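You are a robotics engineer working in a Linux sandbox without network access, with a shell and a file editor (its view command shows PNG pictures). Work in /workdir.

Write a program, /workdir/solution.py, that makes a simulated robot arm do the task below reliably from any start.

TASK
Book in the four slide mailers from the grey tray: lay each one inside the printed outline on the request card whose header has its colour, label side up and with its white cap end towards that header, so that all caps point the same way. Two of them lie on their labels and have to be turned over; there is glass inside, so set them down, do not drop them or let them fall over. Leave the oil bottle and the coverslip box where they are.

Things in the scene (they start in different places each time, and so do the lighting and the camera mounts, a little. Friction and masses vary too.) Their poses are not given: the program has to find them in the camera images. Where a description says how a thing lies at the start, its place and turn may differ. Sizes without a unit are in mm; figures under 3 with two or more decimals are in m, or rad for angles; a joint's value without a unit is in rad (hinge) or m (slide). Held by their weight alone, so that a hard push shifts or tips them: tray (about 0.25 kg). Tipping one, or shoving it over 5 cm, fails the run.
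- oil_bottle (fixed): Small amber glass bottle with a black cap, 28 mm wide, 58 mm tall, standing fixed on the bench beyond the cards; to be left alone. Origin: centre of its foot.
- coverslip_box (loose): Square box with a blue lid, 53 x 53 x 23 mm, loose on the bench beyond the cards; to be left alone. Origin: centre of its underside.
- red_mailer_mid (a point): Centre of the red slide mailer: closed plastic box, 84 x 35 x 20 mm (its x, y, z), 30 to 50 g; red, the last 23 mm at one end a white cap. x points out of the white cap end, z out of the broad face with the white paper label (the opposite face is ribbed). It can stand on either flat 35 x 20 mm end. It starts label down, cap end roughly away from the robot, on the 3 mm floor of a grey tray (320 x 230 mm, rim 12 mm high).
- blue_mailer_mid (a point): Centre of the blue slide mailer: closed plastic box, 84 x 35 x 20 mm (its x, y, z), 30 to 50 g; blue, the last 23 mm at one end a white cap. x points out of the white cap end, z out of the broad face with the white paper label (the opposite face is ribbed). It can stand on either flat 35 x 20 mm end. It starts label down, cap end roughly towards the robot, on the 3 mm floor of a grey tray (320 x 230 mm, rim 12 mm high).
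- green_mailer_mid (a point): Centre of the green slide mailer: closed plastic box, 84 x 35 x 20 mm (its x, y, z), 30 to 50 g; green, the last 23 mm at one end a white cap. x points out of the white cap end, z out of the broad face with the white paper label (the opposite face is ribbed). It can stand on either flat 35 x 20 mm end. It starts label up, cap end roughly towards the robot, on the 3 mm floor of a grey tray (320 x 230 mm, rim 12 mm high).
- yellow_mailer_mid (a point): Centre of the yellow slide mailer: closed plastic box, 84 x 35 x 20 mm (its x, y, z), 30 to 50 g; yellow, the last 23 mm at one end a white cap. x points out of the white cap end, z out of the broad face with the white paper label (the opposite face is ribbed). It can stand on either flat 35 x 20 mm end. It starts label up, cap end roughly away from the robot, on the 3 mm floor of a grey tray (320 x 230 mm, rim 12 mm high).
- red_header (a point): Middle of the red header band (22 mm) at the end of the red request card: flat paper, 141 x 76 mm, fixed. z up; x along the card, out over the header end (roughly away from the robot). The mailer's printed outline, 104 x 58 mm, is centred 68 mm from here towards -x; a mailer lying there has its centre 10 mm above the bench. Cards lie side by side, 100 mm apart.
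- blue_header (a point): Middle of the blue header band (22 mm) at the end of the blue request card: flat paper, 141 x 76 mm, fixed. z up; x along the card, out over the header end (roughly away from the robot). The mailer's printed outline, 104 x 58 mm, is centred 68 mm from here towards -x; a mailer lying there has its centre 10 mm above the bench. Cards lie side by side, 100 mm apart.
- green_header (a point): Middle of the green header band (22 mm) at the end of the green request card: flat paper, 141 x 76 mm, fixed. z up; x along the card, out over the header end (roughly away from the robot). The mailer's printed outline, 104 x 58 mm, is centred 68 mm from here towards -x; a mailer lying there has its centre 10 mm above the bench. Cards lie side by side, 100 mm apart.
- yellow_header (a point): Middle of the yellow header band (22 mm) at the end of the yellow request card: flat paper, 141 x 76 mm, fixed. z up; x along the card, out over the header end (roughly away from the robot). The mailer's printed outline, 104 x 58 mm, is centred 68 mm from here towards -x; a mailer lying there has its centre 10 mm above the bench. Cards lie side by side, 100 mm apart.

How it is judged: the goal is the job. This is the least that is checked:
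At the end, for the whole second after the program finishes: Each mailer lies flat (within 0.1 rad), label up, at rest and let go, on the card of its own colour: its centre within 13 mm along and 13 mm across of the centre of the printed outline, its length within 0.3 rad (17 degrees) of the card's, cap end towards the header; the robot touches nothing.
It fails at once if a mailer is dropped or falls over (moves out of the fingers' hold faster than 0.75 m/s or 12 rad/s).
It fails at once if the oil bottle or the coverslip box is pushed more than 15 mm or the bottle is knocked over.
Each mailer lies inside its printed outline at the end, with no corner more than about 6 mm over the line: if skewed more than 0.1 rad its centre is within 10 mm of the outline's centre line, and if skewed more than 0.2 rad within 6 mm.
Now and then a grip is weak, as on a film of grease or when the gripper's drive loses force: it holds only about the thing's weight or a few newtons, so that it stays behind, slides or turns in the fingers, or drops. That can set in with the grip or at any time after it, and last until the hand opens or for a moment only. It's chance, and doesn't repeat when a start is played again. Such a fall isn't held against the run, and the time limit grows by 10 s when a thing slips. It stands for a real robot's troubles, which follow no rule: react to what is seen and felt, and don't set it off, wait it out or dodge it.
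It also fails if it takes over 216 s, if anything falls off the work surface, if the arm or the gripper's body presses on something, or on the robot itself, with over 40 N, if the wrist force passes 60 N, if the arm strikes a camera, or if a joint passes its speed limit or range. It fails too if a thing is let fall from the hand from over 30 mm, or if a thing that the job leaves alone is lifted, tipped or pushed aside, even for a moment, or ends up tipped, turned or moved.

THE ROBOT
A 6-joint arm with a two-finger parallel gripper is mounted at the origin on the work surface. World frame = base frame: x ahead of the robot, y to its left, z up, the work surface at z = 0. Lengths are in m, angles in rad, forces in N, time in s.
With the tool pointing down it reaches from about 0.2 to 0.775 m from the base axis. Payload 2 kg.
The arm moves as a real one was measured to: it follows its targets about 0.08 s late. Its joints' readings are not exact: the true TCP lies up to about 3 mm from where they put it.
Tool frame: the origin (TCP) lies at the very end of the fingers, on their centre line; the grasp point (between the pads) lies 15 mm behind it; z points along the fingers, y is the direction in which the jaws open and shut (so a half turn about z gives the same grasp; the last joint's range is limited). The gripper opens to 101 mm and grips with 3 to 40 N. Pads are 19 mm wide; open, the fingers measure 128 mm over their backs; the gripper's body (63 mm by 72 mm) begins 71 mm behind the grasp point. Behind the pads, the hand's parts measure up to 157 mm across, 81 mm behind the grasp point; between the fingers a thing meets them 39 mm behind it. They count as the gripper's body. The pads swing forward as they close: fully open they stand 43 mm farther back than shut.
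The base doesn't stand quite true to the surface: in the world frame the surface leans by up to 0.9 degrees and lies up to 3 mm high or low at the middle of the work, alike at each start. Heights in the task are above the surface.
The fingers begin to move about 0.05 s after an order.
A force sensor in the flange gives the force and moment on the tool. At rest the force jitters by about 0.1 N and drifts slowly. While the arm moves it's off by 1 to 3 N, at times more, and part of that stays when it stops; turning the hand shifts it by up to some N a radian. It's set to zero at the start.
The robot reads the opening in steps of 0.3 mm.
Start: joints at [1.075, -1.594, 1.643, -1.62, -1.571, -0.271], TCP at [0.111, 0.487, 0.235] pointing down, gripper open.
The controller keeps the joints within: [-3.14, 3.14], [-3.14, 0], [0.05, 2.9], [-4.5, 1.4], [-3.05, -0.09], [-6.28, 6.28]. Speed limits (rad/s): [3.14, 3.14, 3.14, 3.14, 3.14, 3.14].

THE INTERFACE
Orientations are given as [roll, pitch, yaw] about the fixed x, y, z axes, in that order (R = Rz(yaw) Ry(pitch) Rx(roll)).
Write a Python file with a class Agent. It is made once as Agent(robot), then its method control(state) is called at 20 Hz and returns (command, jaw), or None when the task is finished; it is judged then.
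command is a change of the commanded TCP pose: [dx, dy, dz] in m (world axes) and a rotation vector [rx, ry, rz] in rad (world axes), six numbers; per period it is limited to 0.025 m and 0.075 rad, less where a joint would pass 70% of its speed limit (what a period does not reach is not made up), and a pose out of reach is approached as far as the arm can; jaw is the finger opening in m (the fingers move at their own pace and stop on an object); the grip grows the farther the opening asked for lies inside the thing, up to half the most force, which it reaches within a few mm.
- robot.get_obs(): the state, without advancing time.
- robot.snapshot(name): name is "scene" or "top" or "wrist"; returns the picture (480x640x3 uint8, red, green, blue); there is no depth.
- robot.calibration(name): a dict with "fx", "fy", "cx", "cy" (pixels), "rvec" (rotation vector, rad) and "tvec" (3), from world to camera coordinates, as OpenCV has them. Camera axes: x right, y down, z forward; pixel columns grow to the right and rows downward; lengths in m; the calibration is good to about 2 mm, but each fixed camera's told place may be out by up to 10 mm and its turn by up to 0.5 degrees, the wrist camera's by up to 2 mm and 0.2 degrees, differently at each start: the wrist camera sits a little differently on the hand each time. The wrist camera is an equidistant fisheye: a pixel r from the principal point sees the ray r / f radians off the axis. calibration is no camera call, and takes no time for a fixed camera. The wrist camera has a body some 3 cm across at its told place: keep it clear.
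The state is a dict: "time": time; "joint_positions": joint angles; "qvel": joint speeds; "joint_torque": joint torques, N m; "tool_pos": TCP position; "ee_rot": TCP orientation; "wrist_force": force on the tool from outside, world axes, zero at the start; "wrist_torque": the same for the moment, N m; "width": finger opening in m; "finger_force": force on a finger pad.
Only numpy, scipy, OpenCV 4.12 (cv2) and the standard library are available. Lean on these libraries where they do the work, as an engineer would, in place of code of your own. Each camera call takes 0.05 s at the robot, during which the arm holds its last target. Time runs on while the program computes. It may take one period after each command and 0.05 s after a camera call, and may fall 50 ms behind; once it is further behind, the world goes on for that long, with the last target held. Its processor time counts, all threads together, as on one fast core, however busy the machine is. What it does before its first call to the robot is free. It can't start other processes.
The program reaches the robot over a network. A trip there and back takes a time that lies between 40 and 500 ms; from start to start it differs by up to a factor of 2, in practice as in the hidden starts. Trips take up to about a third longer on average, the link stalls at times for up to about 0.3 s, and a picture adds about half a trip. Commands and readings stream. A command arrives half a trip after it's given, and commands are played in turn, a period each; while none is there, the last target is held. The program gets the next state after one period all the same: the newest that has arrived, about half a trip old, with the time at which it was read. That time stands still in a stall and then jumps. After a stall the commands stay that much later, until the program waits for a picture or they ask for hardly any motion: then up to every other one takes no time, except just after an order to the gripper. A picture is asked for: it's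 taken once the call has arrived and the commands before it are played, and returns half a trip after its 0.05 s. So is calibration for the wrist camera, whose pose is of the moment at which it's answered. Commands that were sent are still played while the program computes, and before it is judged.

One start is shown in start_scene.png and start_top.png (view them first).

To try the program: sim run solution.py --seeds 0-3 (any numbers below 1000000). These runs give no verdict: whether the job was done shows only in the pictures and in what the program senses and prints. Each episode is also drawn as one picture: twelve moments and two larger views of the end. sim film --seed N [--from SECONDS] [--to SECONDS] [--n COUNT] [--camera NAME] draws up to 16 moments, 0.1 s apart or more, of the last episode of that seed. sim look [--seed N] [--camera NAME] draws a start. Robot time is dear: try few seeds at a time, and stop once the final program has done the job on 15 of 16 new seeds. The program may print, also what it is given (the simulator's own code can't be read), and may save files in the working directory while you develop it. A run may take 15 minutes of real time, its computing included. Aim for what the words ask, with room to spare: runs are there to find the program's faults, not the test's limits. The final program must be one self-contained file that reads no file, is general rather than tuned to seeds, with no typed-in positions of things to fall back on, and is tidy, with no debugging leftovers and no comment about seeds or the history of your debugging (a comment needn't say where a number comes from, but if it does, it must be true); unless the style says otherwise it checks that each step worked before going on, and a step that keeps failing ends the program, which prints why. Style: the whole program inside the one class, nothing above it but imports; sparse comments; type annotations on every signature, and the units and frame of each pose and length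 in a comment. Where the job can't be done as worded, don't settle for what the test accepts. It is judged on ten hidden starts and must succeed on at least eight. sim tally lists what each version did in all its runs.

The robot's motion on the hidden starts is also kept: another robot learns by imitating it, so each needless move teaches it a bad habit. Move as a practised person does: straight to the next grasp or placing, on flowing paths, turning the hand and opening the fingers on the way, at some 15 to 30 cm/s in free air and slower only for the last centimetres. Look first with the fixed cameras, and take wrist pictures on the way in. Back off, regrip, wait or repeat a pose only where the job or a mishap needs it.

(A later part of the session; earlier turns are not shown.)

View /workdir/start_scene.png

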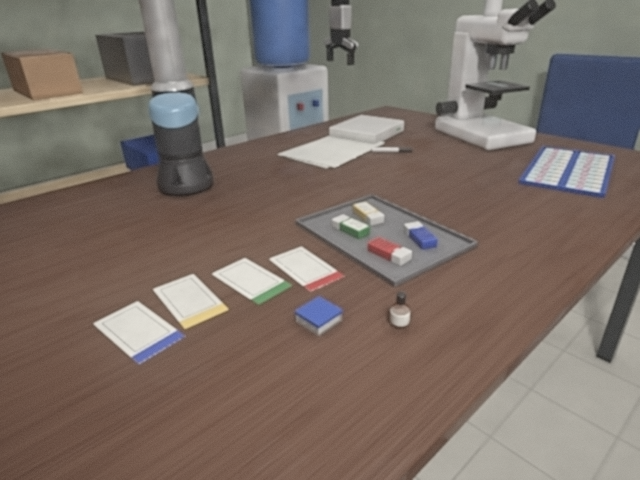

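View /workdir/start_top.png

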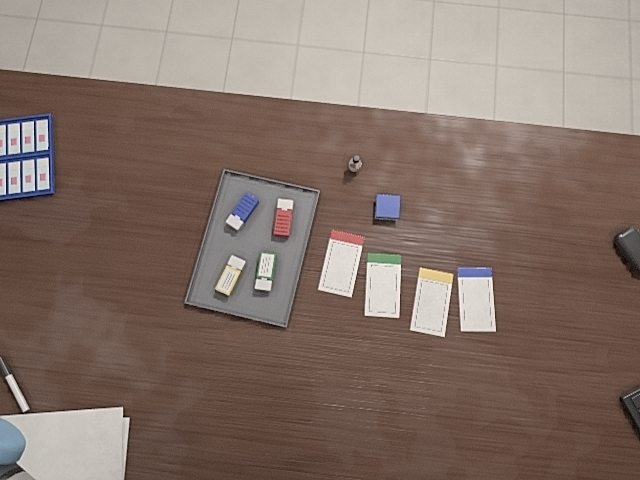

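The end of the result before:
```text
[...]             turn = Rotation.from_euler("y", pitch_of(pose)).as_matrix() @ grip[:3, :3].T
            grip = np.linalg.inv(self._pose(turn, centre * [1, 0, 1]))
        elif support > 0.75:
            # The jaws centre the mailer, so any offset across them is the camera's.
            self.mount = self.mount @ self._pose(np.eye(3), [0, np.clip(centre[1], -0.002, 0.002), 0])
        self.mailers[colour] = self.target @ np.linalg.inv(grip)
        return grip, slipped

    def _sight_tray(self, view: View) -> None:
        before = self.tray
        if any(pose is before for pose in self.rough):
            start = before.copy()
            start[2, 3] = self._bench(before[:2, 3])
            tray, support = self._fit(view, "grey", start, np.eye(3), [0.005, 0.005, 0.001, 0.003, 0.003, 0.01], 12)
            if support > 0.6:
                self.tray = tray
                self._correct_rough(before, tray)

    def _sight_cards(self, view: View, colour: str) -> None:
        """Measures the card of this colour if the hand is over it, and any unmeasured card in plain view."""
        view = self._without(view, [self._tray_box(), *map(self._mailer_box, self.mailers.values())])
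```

```bash
cd /workdir && wc -l solution.py && sed -n 1,400p solution.py
```

```bash
cd /workdir && sed -n 401,760p solution.py
```

```bash
cd /workdir && sed -n '761,$p' solution.py; cat ed.py
```

```text
1091 solution.py
from collections.abc import Generator, Iterable
from itertools import product
from typing import Any

import cv2
import numpy as np
from scipy.optimize import least_squares
from scipy.spatial.transform import Rotation


class Agent:
    """Books four slide mailers onto their cards; one lying label down is stood on end and regripped.

    Lengths are in m, angles in rad, forces in N. Unless a comment says otherwise:
    - a pose is a 4x4 transform from a thing's frame to the world (base) frame;
    - a hand is [x, y, z, yaw, tilt] of the TCP in the world frame, with the jaw axis level,
      yaw not wrapped, and a positive tilt lowering the wrist camera;
    - a grip is the tool's 4x4 pose in the mailer's frame (x out of the cap, z out of the label);
    - a card's frame lies at the centre of its outline, x towards the header.
    """

    Steps = Generator[np.ndarray, None, Any]
    View = dict[str, Any]

    COLOURS = ("red", "blue", "green", "yellow")
    LABEL_DOWN, CAP_TO_ROBOT = ("red", "blue"), ("blue", "green")  # at the start
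    PERIOD = 0.05  # s
    MAX_GRASPS = 8

    HALF = np.array([0.042, 0.0175, 0.010])  # half sizes, m, mailer frame
    ROUNDING = 0.0015  # radius of the mailer's edges, m
    CAP_X = 0.0195  # where the cap begins, m, mailer frame
    LABEL = (-0.038, 0.012, 0.014)  # x from, x to, half width, m, mailer frame
    TAB = (0.0155, 0.0195, 0.006)  # likewise, the cap's tab
    PAPER = (-0.062, 0.057, 0.038)  # x from, x to, half width, m, card frame
    HEADER = (0.057, 0.079, 0.038)  # likewise
    OUTLINE = np.array([0.052, 0.029])  # half sizes, m, card frame
    TRAY = (-0.160, 0.160, 0.115)  # x from, x to, half width, m, tray frame
    TRAY_FLOOR, TRAY_RIM = 0.003, 0.012  # m above the bench

    PAD = 0.0104  # half width of a fingertip, m, along tool x
    FINGER = 0.0135  # thickness of a finger, m, along tool y
    SLACK = 0.014  # jaw opening beyond the mailer's width, m
    SQUEEZE = 0.008  # jaw order inside the mailer's width for carrying, m
    EASE = 0.0005  # the same for setting down, where the mailer should give way in the fingers, m

    FAST, NEAR, CREEP = 0.28, 0.11, 0.02  # m/s
    TURN, JOINT_SPEED = 1.3, 1.8  # rad/s

    def __init__(self, robot: Any) -> None:
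        cv2.setNumThreads(1)
        self.robot = robot
        self.state = robot.get_obs()
        self.target = self._sensed_tool()  # the commanded TCP pose
        self.hand = self._hand_of(self.target)
        self.jaw = float(self.state["width"])  # m
        self.held_width = 0.0  # m; zero while the hand is empty
        self.top_lens = robot.calibration("top")
        self.wrist_lens = robot.calibration("wrist")
        self.mount = self._extrinsics(self.wrist_lens) @ self.target  # tool frame to camera frame
        self.mailers: dict[str, np.ndarray] = {}  # poses
        self.cards: dict[str, np.ndarray] = {}  # poses
        self.tray = np.eye(4)  # pose
        self.doubtful: set[str] = set()  # mailers whose pose is not well known
        self.lookalikes: dict[str, np.ndarray] = {}  # where each colour shows outside the tray, on the bench map
        self.rough: list[np.ndarray] = []  # poses known only from the top camera
        self.top_offset = np.zeros(2)  # correction to the top camera's x, y, m, world frame
        self.bench_info = np.diag(1 / np.array([0.003, 0.008, 0.008]) ** 2)
        self.bench_sum = np.zeros(3)
        self.script = self._run()

    def control(self, state: dict[str, Any]) -> tuple[np.ndarray, float] | None:
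        self.state = state
        try:
            command = next(self.script, None)
        except RuntimeError as reason:
            print(f"Stopping: {reason}")
            return None
        return None if command is None else (command, self.jaw)

    # ---- The job ----

    def _run(self) -> Steps:
        self._survey()
        grasps = dict.fromkeys(self.COLOURS, 0)
        refound = None
        while todo := [c for c in self.COLOURS if not self._booked(c)]:
            colour = min(todo, key=self._urgency)
            grasps[colour] += 1
            if grasps[colour] > self.MAX_GRASPS:
                raise RuntimeError(f"the {colour} mailer is not on its card after {self.MAX_GRASPS} tries")
            trouble = yield from self._handle(colour, just_seen=colour == refound)
            refound = None
            if trouble:
                print(f"The {colour} mailer {trouble}; looking for it")
                refound = colour if (yield from self._recover(colour)) else None
        yield from self._move([(self._backed_off(self.hand), self.FAST)])
        print("All four mailers are booked in")

    def _booked(self, colour: str) -> bool:
        """Whether the mailer lies flat, label up, cap to the header and inside its outline."""
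        on_card = np.linalg.inv(self.cards[colour]) @ self.mailers[colour]
        corners = self._apply(on_card, self._corners((-self.HALF[0], self.HALF[0], self.HALF[1])))  # m, card frame
        turn = Rotation.from_matrix(on_card[:3, :3]).as_rotvec()
        return bool(np.all(np.abs(corners[:, :2]) < self.OUTLINE + 0.001) and np.all(np.abs(turn) < 0.08))

    def _urgency(self, colour: str) -> float:
        """Standing mailers come first, hemmed-in ones last; otherwise label up first, then the nearest."""
        pose = self.mailers[colour]
        grips, _ = self._grips(pose[2, :3], [0.0])
        room = self._clearance(self._hand_of(pose @ grips), self._width(grips[0]), colour).max()
        distance = np.linalg.norm(pose[:2, 3] - self.hand[:2])
        return -9.0 if self._up_axis(pose) == 0 else distance - pose[2, 2] + 4 * (room < 0)

    def _handle(self, colour: str, just_seen: bool) -> Steps:
        """One grasp and one setting down; returns what went wrong, or None."""
        grip, pick, _ = self._plan(colour)
        yield from self._approach(colour, grip, pick)
        view = self._wrist_view()
        if not self._sight(view, colour):
            if not just_seen:
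                return "is not where it was expected"
            self.doubtful.add(colour)
        self._sight_tray(view)
        self._sight_cards(view, colour)
        if self._booked(colour):
            return None
        grip, pick, goal = self._plan(colour)
        if np.abs(pick - self.hand)[3:].max() > 0.6 and not self._astride(colour, pick):
            yield from self._approach(colour, grip, pick)
        if not (yield from self._grasp(colour, grip, pick)):
            return "was not gripped"
        carried = yield from self._carry(colour, grip, goal)
        if carried is None or not (yield from self._set_down(colour, *carried)):
            return "slipped out of the fingers"
        width, self.held_width = self.held_width, 0.0
        self.jaw = width + self.SLACK
        for _ in range(3):
            yield np.zeros(6)
        # A standing mailer is looked at anyway, just before it is gripped again.
        in_place = self._up_axis(self.mailers[colour]) == 0 or self._sight(self._wrist_view(), colour)
        yield from self._open(width)
        return None if in_place else "does not lie where it was put"

    def _astride(self, colour: str, pick: np.ndarray) -> bool:
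        """Whether the open fingers already stand on either side of the mailer, as `pick` needs them."""
        offset = (np.linalg.inv(self.target) @ self.mailers[colour])[:3, 3]  # m, tool frame
        return bool(abs(pick[3] - self.hand[3]) < 0.15 and abs(offset[1]) < 0.006 and np.linalg.norm(offset) < 0.04)

    def _approach(self, colour: str, grip: np.ndarray, pick: np.ndarray) -> Steps:
        opening = self._width(grip) + self.SLACK
        standing = self._up_axis(self.mailers[colour]) == 0
        if standing and self._astride(colour, pick):
            over = (self.hand + pick) / 2
            over[2] = max(self.hand[2], pick[2]) + 0.014
            yield from self._move([(over, self.FAST), (pick, self.FAST)])
            return
        any_standing = any(self._up_axis(pose) == 0 for pose in self.mailers.values())
        path = [self._backed_off(pick)]
        if self.hand[2] < (0.1 if any_standing else 0.045):
            path.insert(0, self._backed_off(self.hand))
        if any_standing:
            for hand in path:
                hand[2] = max(hand[2], 0.115)
        if len(path) == 2:
            path.insert(1, self._arch(*path))
        yield from self._move([(hand, self.FAST) for hand in path], opening)

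    def _grasp(self, colour: str, grip: np.ndarray, pick: np.ndarray) -> Steps:
        error = np.abs(pick - self.hand)
        if self._astride(colour, pick):
            if error[:3].max() > 0.002 or error[3:].max() > 0.03:
                yield from self._move([(pick, self.NEAR)])
        elif colour in self.doubtful and self._up_axis(self.mailers[colour]) != 0:
            over = self._raised(pick, self._mailer_box(self.mailers[colour])[:, 2].max() + 0.003 - pick[2])
            if (yield from self._feel_down([(over, self.NEAR)], pick[2], over[2])) is not None:
                return False
        else:
            above = pick.copy()
            above[:3] += 0.55 * (self._backed_off(pick) - pick)[:3]
            if self._up_axis(self.mailers[colour]) == 0:
                above[2] = 0.1
            yield from self._move([(above, self.NEAR), (pick, self.NEAR)])
        width = self._width(grip)
        for attempt in range(2):
            self.jaw = width - self.SQUEEZE
            stalled: set[float] = set()  # times of the readings with the fingers on the mailer, s
            for _ in range(40):
                yield np.zeros(6)
                if self.state["width"] < width - 0.005:
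                    return False
                if self.state["width"] < width + 0.002:
                    stalled.add(self.state["time"])
                    if self.state["finger_force"] > 10 or len(stalled) > 4:
                        break
            else:
                return False
            if self.state["finger_force"] > 3 or attempt:
                break
            print(f"The grip on the {colour} mailer feels weak; gripping again")
            yield from self._open(width)
        self.held_width = width
        self.doubtful.discard(colour)
        return True

    def _carry(self, colour: str, grip: np.ndarray, goal: np.ndarray) -> Steps:
        """Brings the mailer over `goal` and sees how it sits; returns (grip, goal), or None if it is lost."""
        grip = grip.copy()
        slid = (np.linalg.inv(self.mailers[colour]) @ self.target)[:3, 3] - grip[:3, 3]  # m, mailer frame
        grip[:3, 3] += slid - grip[:3, 1] * (slid @ grip[:3, 1])
        to_card = goal[2, 2] > 0.9
        path = [self._raised(self.hand, 0.032 if self._up_axis(self.mailers[colour]) == 0 else 0.052)]
        for slips in range(3):
            hover = self._raised(self._hand_of(goal @ grip, self.hand[3]), 0.036 if self._up_axis(goal) == 0 else 0.048)
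            path += [self._arch(path[0], hover), hover] if path else [hover]
            if not (yield from self._move([(hand, self.FAST) for hand in path])):
                return None
            view = self._wrist_view()
            grip, slipped = self._sight_held(view, colour, grip)
            if not self._holding():
                return None
            self._sight_cards(view, colour)
            if to_card:
                goal = self._goal(colour)
            if not slipped:
                break
            print(f"The {colour} mailer has shifted in the fingers")
            goal = self._resting_goal(colour, grip, goal, insist=slips == 0)
            to_card, path = to_card and goal[2, 2] > 0.9, []
        return grip, self._rested(goal[:3, :3], goal[:2, 3])

    def _set_down(self, colour: str, grip: np.ndarray, goal: np.ndarray) -> Steps:
        """Lowers the mailer in an eased grip until the bench is felt; False if it is lost on the way."""
        place = self._hand_of(goal @ grip, self.hand[3])
        tips_land = self._floor(goal[:2, 3]) + self.PAD * abs(np.sin(place[4])) \
            - self._pad_setback(self.held_width) * np.cos(place[4])  # TCP height, m, world frame
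        path = [(self._raised(place, 0.02), self.NEAR), (self._raised(place, 0.004), self.NEAR), (place, self.CREEP)]
        # A weak grip gives way before the bench can be felt, so the descent also ends a little past it.
        touch = yield from self._feel_down(path, place[2] - 0.008, tips_land)
        if not self._holding():
            return False
        if touch is not None and abs(touch - place[2]) < 0.005:
            self._learn_bench(goal[:2, 3], self._bench(goal[:2, 3]) + touch - place[2], 0.002)
        self.mailers[colour] = self._rested(goal[:3, :3], goal[:2, 3])
        return True

    def _feel_down(self, path: list[tuple[np.ndarray, float]], bottom: float, tips_land: float) -> Steps:
        """Runs the path and creeps on down to `bottom`; returns the height at which something is felt, or None.

        Heights are the TCP's, m, world frame; the fingertips may meet something hard at `tips_land`.
        """
        hands, path_end = list(self._trajectory(path, 6)), path[-1][0][2]
        height = self.state["tool_pos"][2]
        forces: list[float] = []  # upward, N, world frame
        for _ in range(len(hands) + 300):
            if self.held_width and self.hand[2] < path_end + 0.018:
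                self.jaw = self.held_width - self.EASE
            # The readings come late, so the creep stays only a short lead ahead of them.
            lead = np.clip(height - tips_land - 0.001, 0.0016, 0.0028)
            step = np.clip(self.hand[2] - max(height - lead, bottom), 0, 0.0004)
            yield self._command(hands.pop(0) if hands else self._raised(self.hand, -step))
            height, force = self.state["tool_pos"][2], self.state["wrist_force"][2]
            if height < path_end + 0.008 and len(forces) > 4:
                if force > min(np.median(forces[-10:]) + 2.2, np.median(forces[:5]) + 6):
                    return height
            if height < bottom + 0.0004 or (self.held_width and not self._holding()):
                break
            forces.append(force)
        return None

    def _open(self, width: float) -> Steps:
        """Waits until the fingers are clear of a mailer `width` m across."""
        self.jaw = width + self.SLACK
        for _ in range(40):
            if self.state["width"] > width + 0.001:
                return
            yield np.zeros(6)
        raise RuntimeError("the fingers do not open")

    def _recover(self, colour: str) -> Steps:
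        """Finds a lost mailer again, and any other that it has knocked; True if the wrist camera saw it."""
        spot = (self.state["tool_pos"] if self.held_width else self.mailers[colour][:3, 3])[:2].copy()  # m, world frame
        self.held_width = 0.0
        self.jaw = 2 * self.HALF[1] + self.SLACK
        yaw = np.clip(self.hand[3], -4, 4)
        lookout = np.array([*(spot - 0.05 * np.array([np.cos(yaw), np.sin(yaw)])), 0.15, yaw, 0.0])
        lookout[:2] *= min(1.0, 0.72 / np.linalg.norm(lookout[:2]))
        clear = self._raised(self.hand, max(0.0, 0.1 - self.hand[2]))
        yield from self._move([(clear, self.FAST), (lookout, self.FAST)])
        view = self._wrist_view()
        missing = [] if self._search(view, colour, spot) else [colour]
        for other in self.COLOURS:
            before = self.mailers[other].copy()
            if other == colour or np.linalg.norm(before[:2, 3] - spot) > 0.14:
                continue
            if not self._sight(view, other) and not self._search(view, other, before[:2, 3]):
                missing.append(other)
            elif np.abs(self.mailers[other] - before)[:3].max() < 0.06 and \
                    np.linalg.norm(self.mailers[other][:2, 3] - before[:2, 3]) < 0.009:
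                self.mailers[other] = before
                self.doubtful.discard(other)
        if missing:
            bearing = np.arctan2(spot[1], spot[0])
            bearing += 0.9 if bearing > -0.1 else -0.9
            yield from self._move([(np.array([0.33 * np.cos(bearing), 0.33 * np.sin(bearing), 0.2, yaw, 0.0]), self.FAST)])
            view = self._top_view()
            for lost in missing:
                if not self._search(view, lost, spot):
                    raise RuntimeError(f"the {lost} mailer cannot be found")
        return colour not in missing

    # ---- Planning ----

    def _plan(self, colour: str) -> tuple[np.ndarray, np.ndarray, np.ndarray]:
        """The next grip, the hand that takes it, and the pose in which the mailer is to be set down."""
        pose, goal = self.mailers[colour], self._goal(colour)
        leans = np.radians([25, 32, 39, 46, 58])
        standing = self._up_axis(pose) == 0
        if standing or pose[2, 2] > 0.7:
            grips, cost = self._grips(np.eye(3)[2], np.sign(pose[2, 0]) * leans if standing else [0.0])
            picks, cost = self._extend(self.hand, cost, pose @ grips, self._width(grips[0]), colour)
            _, cost = self._extend(picks, cost, goal @ grips, self._width(grips[0]), colour)
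            best = int(np.argmin(cost))
            plan = (cost[best], grips[best], picks[best], goal)
        else:
            plan = min((self._plan_turn(colour, goal, end * leans) for end in (1, -1)), key=lambda p: p[0])
        if plan[0] > 60:
            raise RuntimeError(f"there is no room to grip and place the {colour} mailer")
        return plan[1:]

    def _plan_turn(self, colour: str, goal: np.ndarray, leans: np.ndarray) -> tuple[float, np.ndarray, np.ndarray, np.ndarray]:
        """The best way to stand the mailer up, judged together with the way on from there to `goal`."""
        pose, end = self.mailers[colour], np.sign(leans[0])
        first, cost = self._grips(pose[2, :3], leans)
        width = self._width(first[0])
        picks, cost = self._extend(self.hand, cost, pose @ first, width, colour)
        keep = self._best_variants(cost, len(leans))
        first, picks, cost = first[keep], picks[keep], cost[keep]
        second, final_cost = self._grips(np.eye(3)[2], leans)
        final_cost += self._strain(self._hand_of(goal @ second), self._width(second[0]), colour)
        keep = self._best_variants(final_cost, len(leans))
        second, final_cost = second[keep], final_cost[keep]

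        headings = np.arctan2(goal[1, 0], goal[0, 0]) + np.arange(12) * np.pi / 6
        turns = Rotation.from_euler("ZY", [[h, -end * np.pi / 2] for h in headings]).as_matrix()
        stands = np.concatenate([self._rested(turns, spot) for spot in self._free_spots(colour)])
        puts, cost = self._extend(picks, cost, stands[:, None] @ first, width, colour)
        retakes = self._hand_of(stands[:, None] @ second)
        onward = final_cost + self._strain(retakes, self._width(second[0]), colour) \
            + self._travel(retakes, self._hand_of(goal @ second, retakes[..., 3]))
        swivel = np.abs(puts[:, :, None, 4] - retakes[:, None, :, 4]) / self.TURN \
            + 3 * (1 - np.cos(puts[:, :, None, 3] - retakes[:, None, :, 3]))
        last_yaws = self._hand_of(goal @ second, puts[..., 3:4])[..., 3]
        unwinding = 10 * (np.abs(last_yaws - puts[..., 3:4]) > np.pi)
        cost = cost + (swivel + unwinding + onward[:, None]).min(axis=2) + 10 * (np.abs(puts[..., 3]) > 4.8)
        stand, best = np.unravel_index(np.argmin(cost), cost.shape)
        return cost[stand, best], first[best], picks[best], stands[stand]

    @staticmethod
    def _best_variants(cost: np.ndarray, leans: int) -> np.ndarray:
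        """Index of the cheapest grip for each lean and camera side."""
        groups = cost.reshape(2 * leans, -1)
        return groups.argmin(axis=1) + groups.shape[1] * np.arange(2 * leans)

    def _grips(self, up: np.ndarray, leans: Iterable[float]) -> tuple[np.ndarray, np.ndarray]:
        """Grips from the long face nearest to `up` (mailer frame), leaning towards +x, and their costs."""
        axis = 1 + int(abs(up[2]) > abs(up[1]))
        along, face, across = np.eye(3)[0], np.eye(3)[axis] * np.copysign(1, up[axis]), np.eye(3)[3 - axis]
        base = max(-self.HALF[axis], self.HALF[axis] - 0.024)  # m along `face`
        # Gap under the fingertips and shift along the mailer, m.
        options = product(leans, (1, -1), (0.006, 0.0095, 0.0135), (0.0, 0.012, -0.012, 0.024, -0.024))
        lean, side, gap, shift = np.array(list(options)).T[..., None]
        back = np.sin(lean) * along + np.cos(lean) * face
        tip = (base + gap + self.PAD * np.abs(np.sin(lean))) * face + (shift - 0.009 * np.sin(lean)) * along
        tcp = tip - self._pad_setback(2 * self.HALF[3 - axis]) * back  # m, mailer frame
        grips = self._pose(np.stack([np.cross(side * across, -back), side * across, -back], axis=-1), tcp)
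        depth = np.abs(back) @ self.HALF - np.sum(tcp * back, axis=1)  # m from the TCP into the hand
        cost = 300 * (gap - 0.006) + 70 * np.abs(shift) + 4 * (np.abs(lean) > 0.9)
        return grips, cost[:, 0] + 100 * (depth > 0.049)

    def _extend(self, start: np.ndarray, cost: np.ndarray, tools: np.ndarray, width: float,
                colour: str) -> tuple[np.ndarray, np.ndarray]:
        """The hands for the tool poses `tools`, and `cost` with the way there from `start` added."""
        hands = self._hand_of(tools, start[..., 3])
        return hands, cost + self._travel(start, hands) + self._strain(hands, width, colour)

    def _travel(self, start: np.ndarray, end: np.ndarray) -> np.ndarray:
        """Roughly the time (s) between two hands, more if the arm is awkward halfway."""
        step = end - start
        time = np.hypot(np.linalg.norm(step[..., :3], axis=-1) / self.FAST, np.linalg.norm(step[..., 3:], axis=-1) / self.TURN)
        return time + self._awkwardness(self._raised(start + step / 2, 0.06))

    def _strain(self, hands: np.ndarray, width: float, colour: str) -> np.ndarray:
        room = self._clearance(hands, width, colour)
        arm = np.maximum(self._awkwardness(hands), self._awkwardness(self._backed_off(hands)))
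        return arm + 1500 * np.maximum(0.003 - room, 0) + 6000 * np.maximum(-room, 0)

    def _awkwardness(self, hands: np.ndarray) -> np.ndarray:
        excess = self._arm(hands)[1]
        return 60 * np.maximum(excess, 0) + 100 * (excess > 0.028)
```

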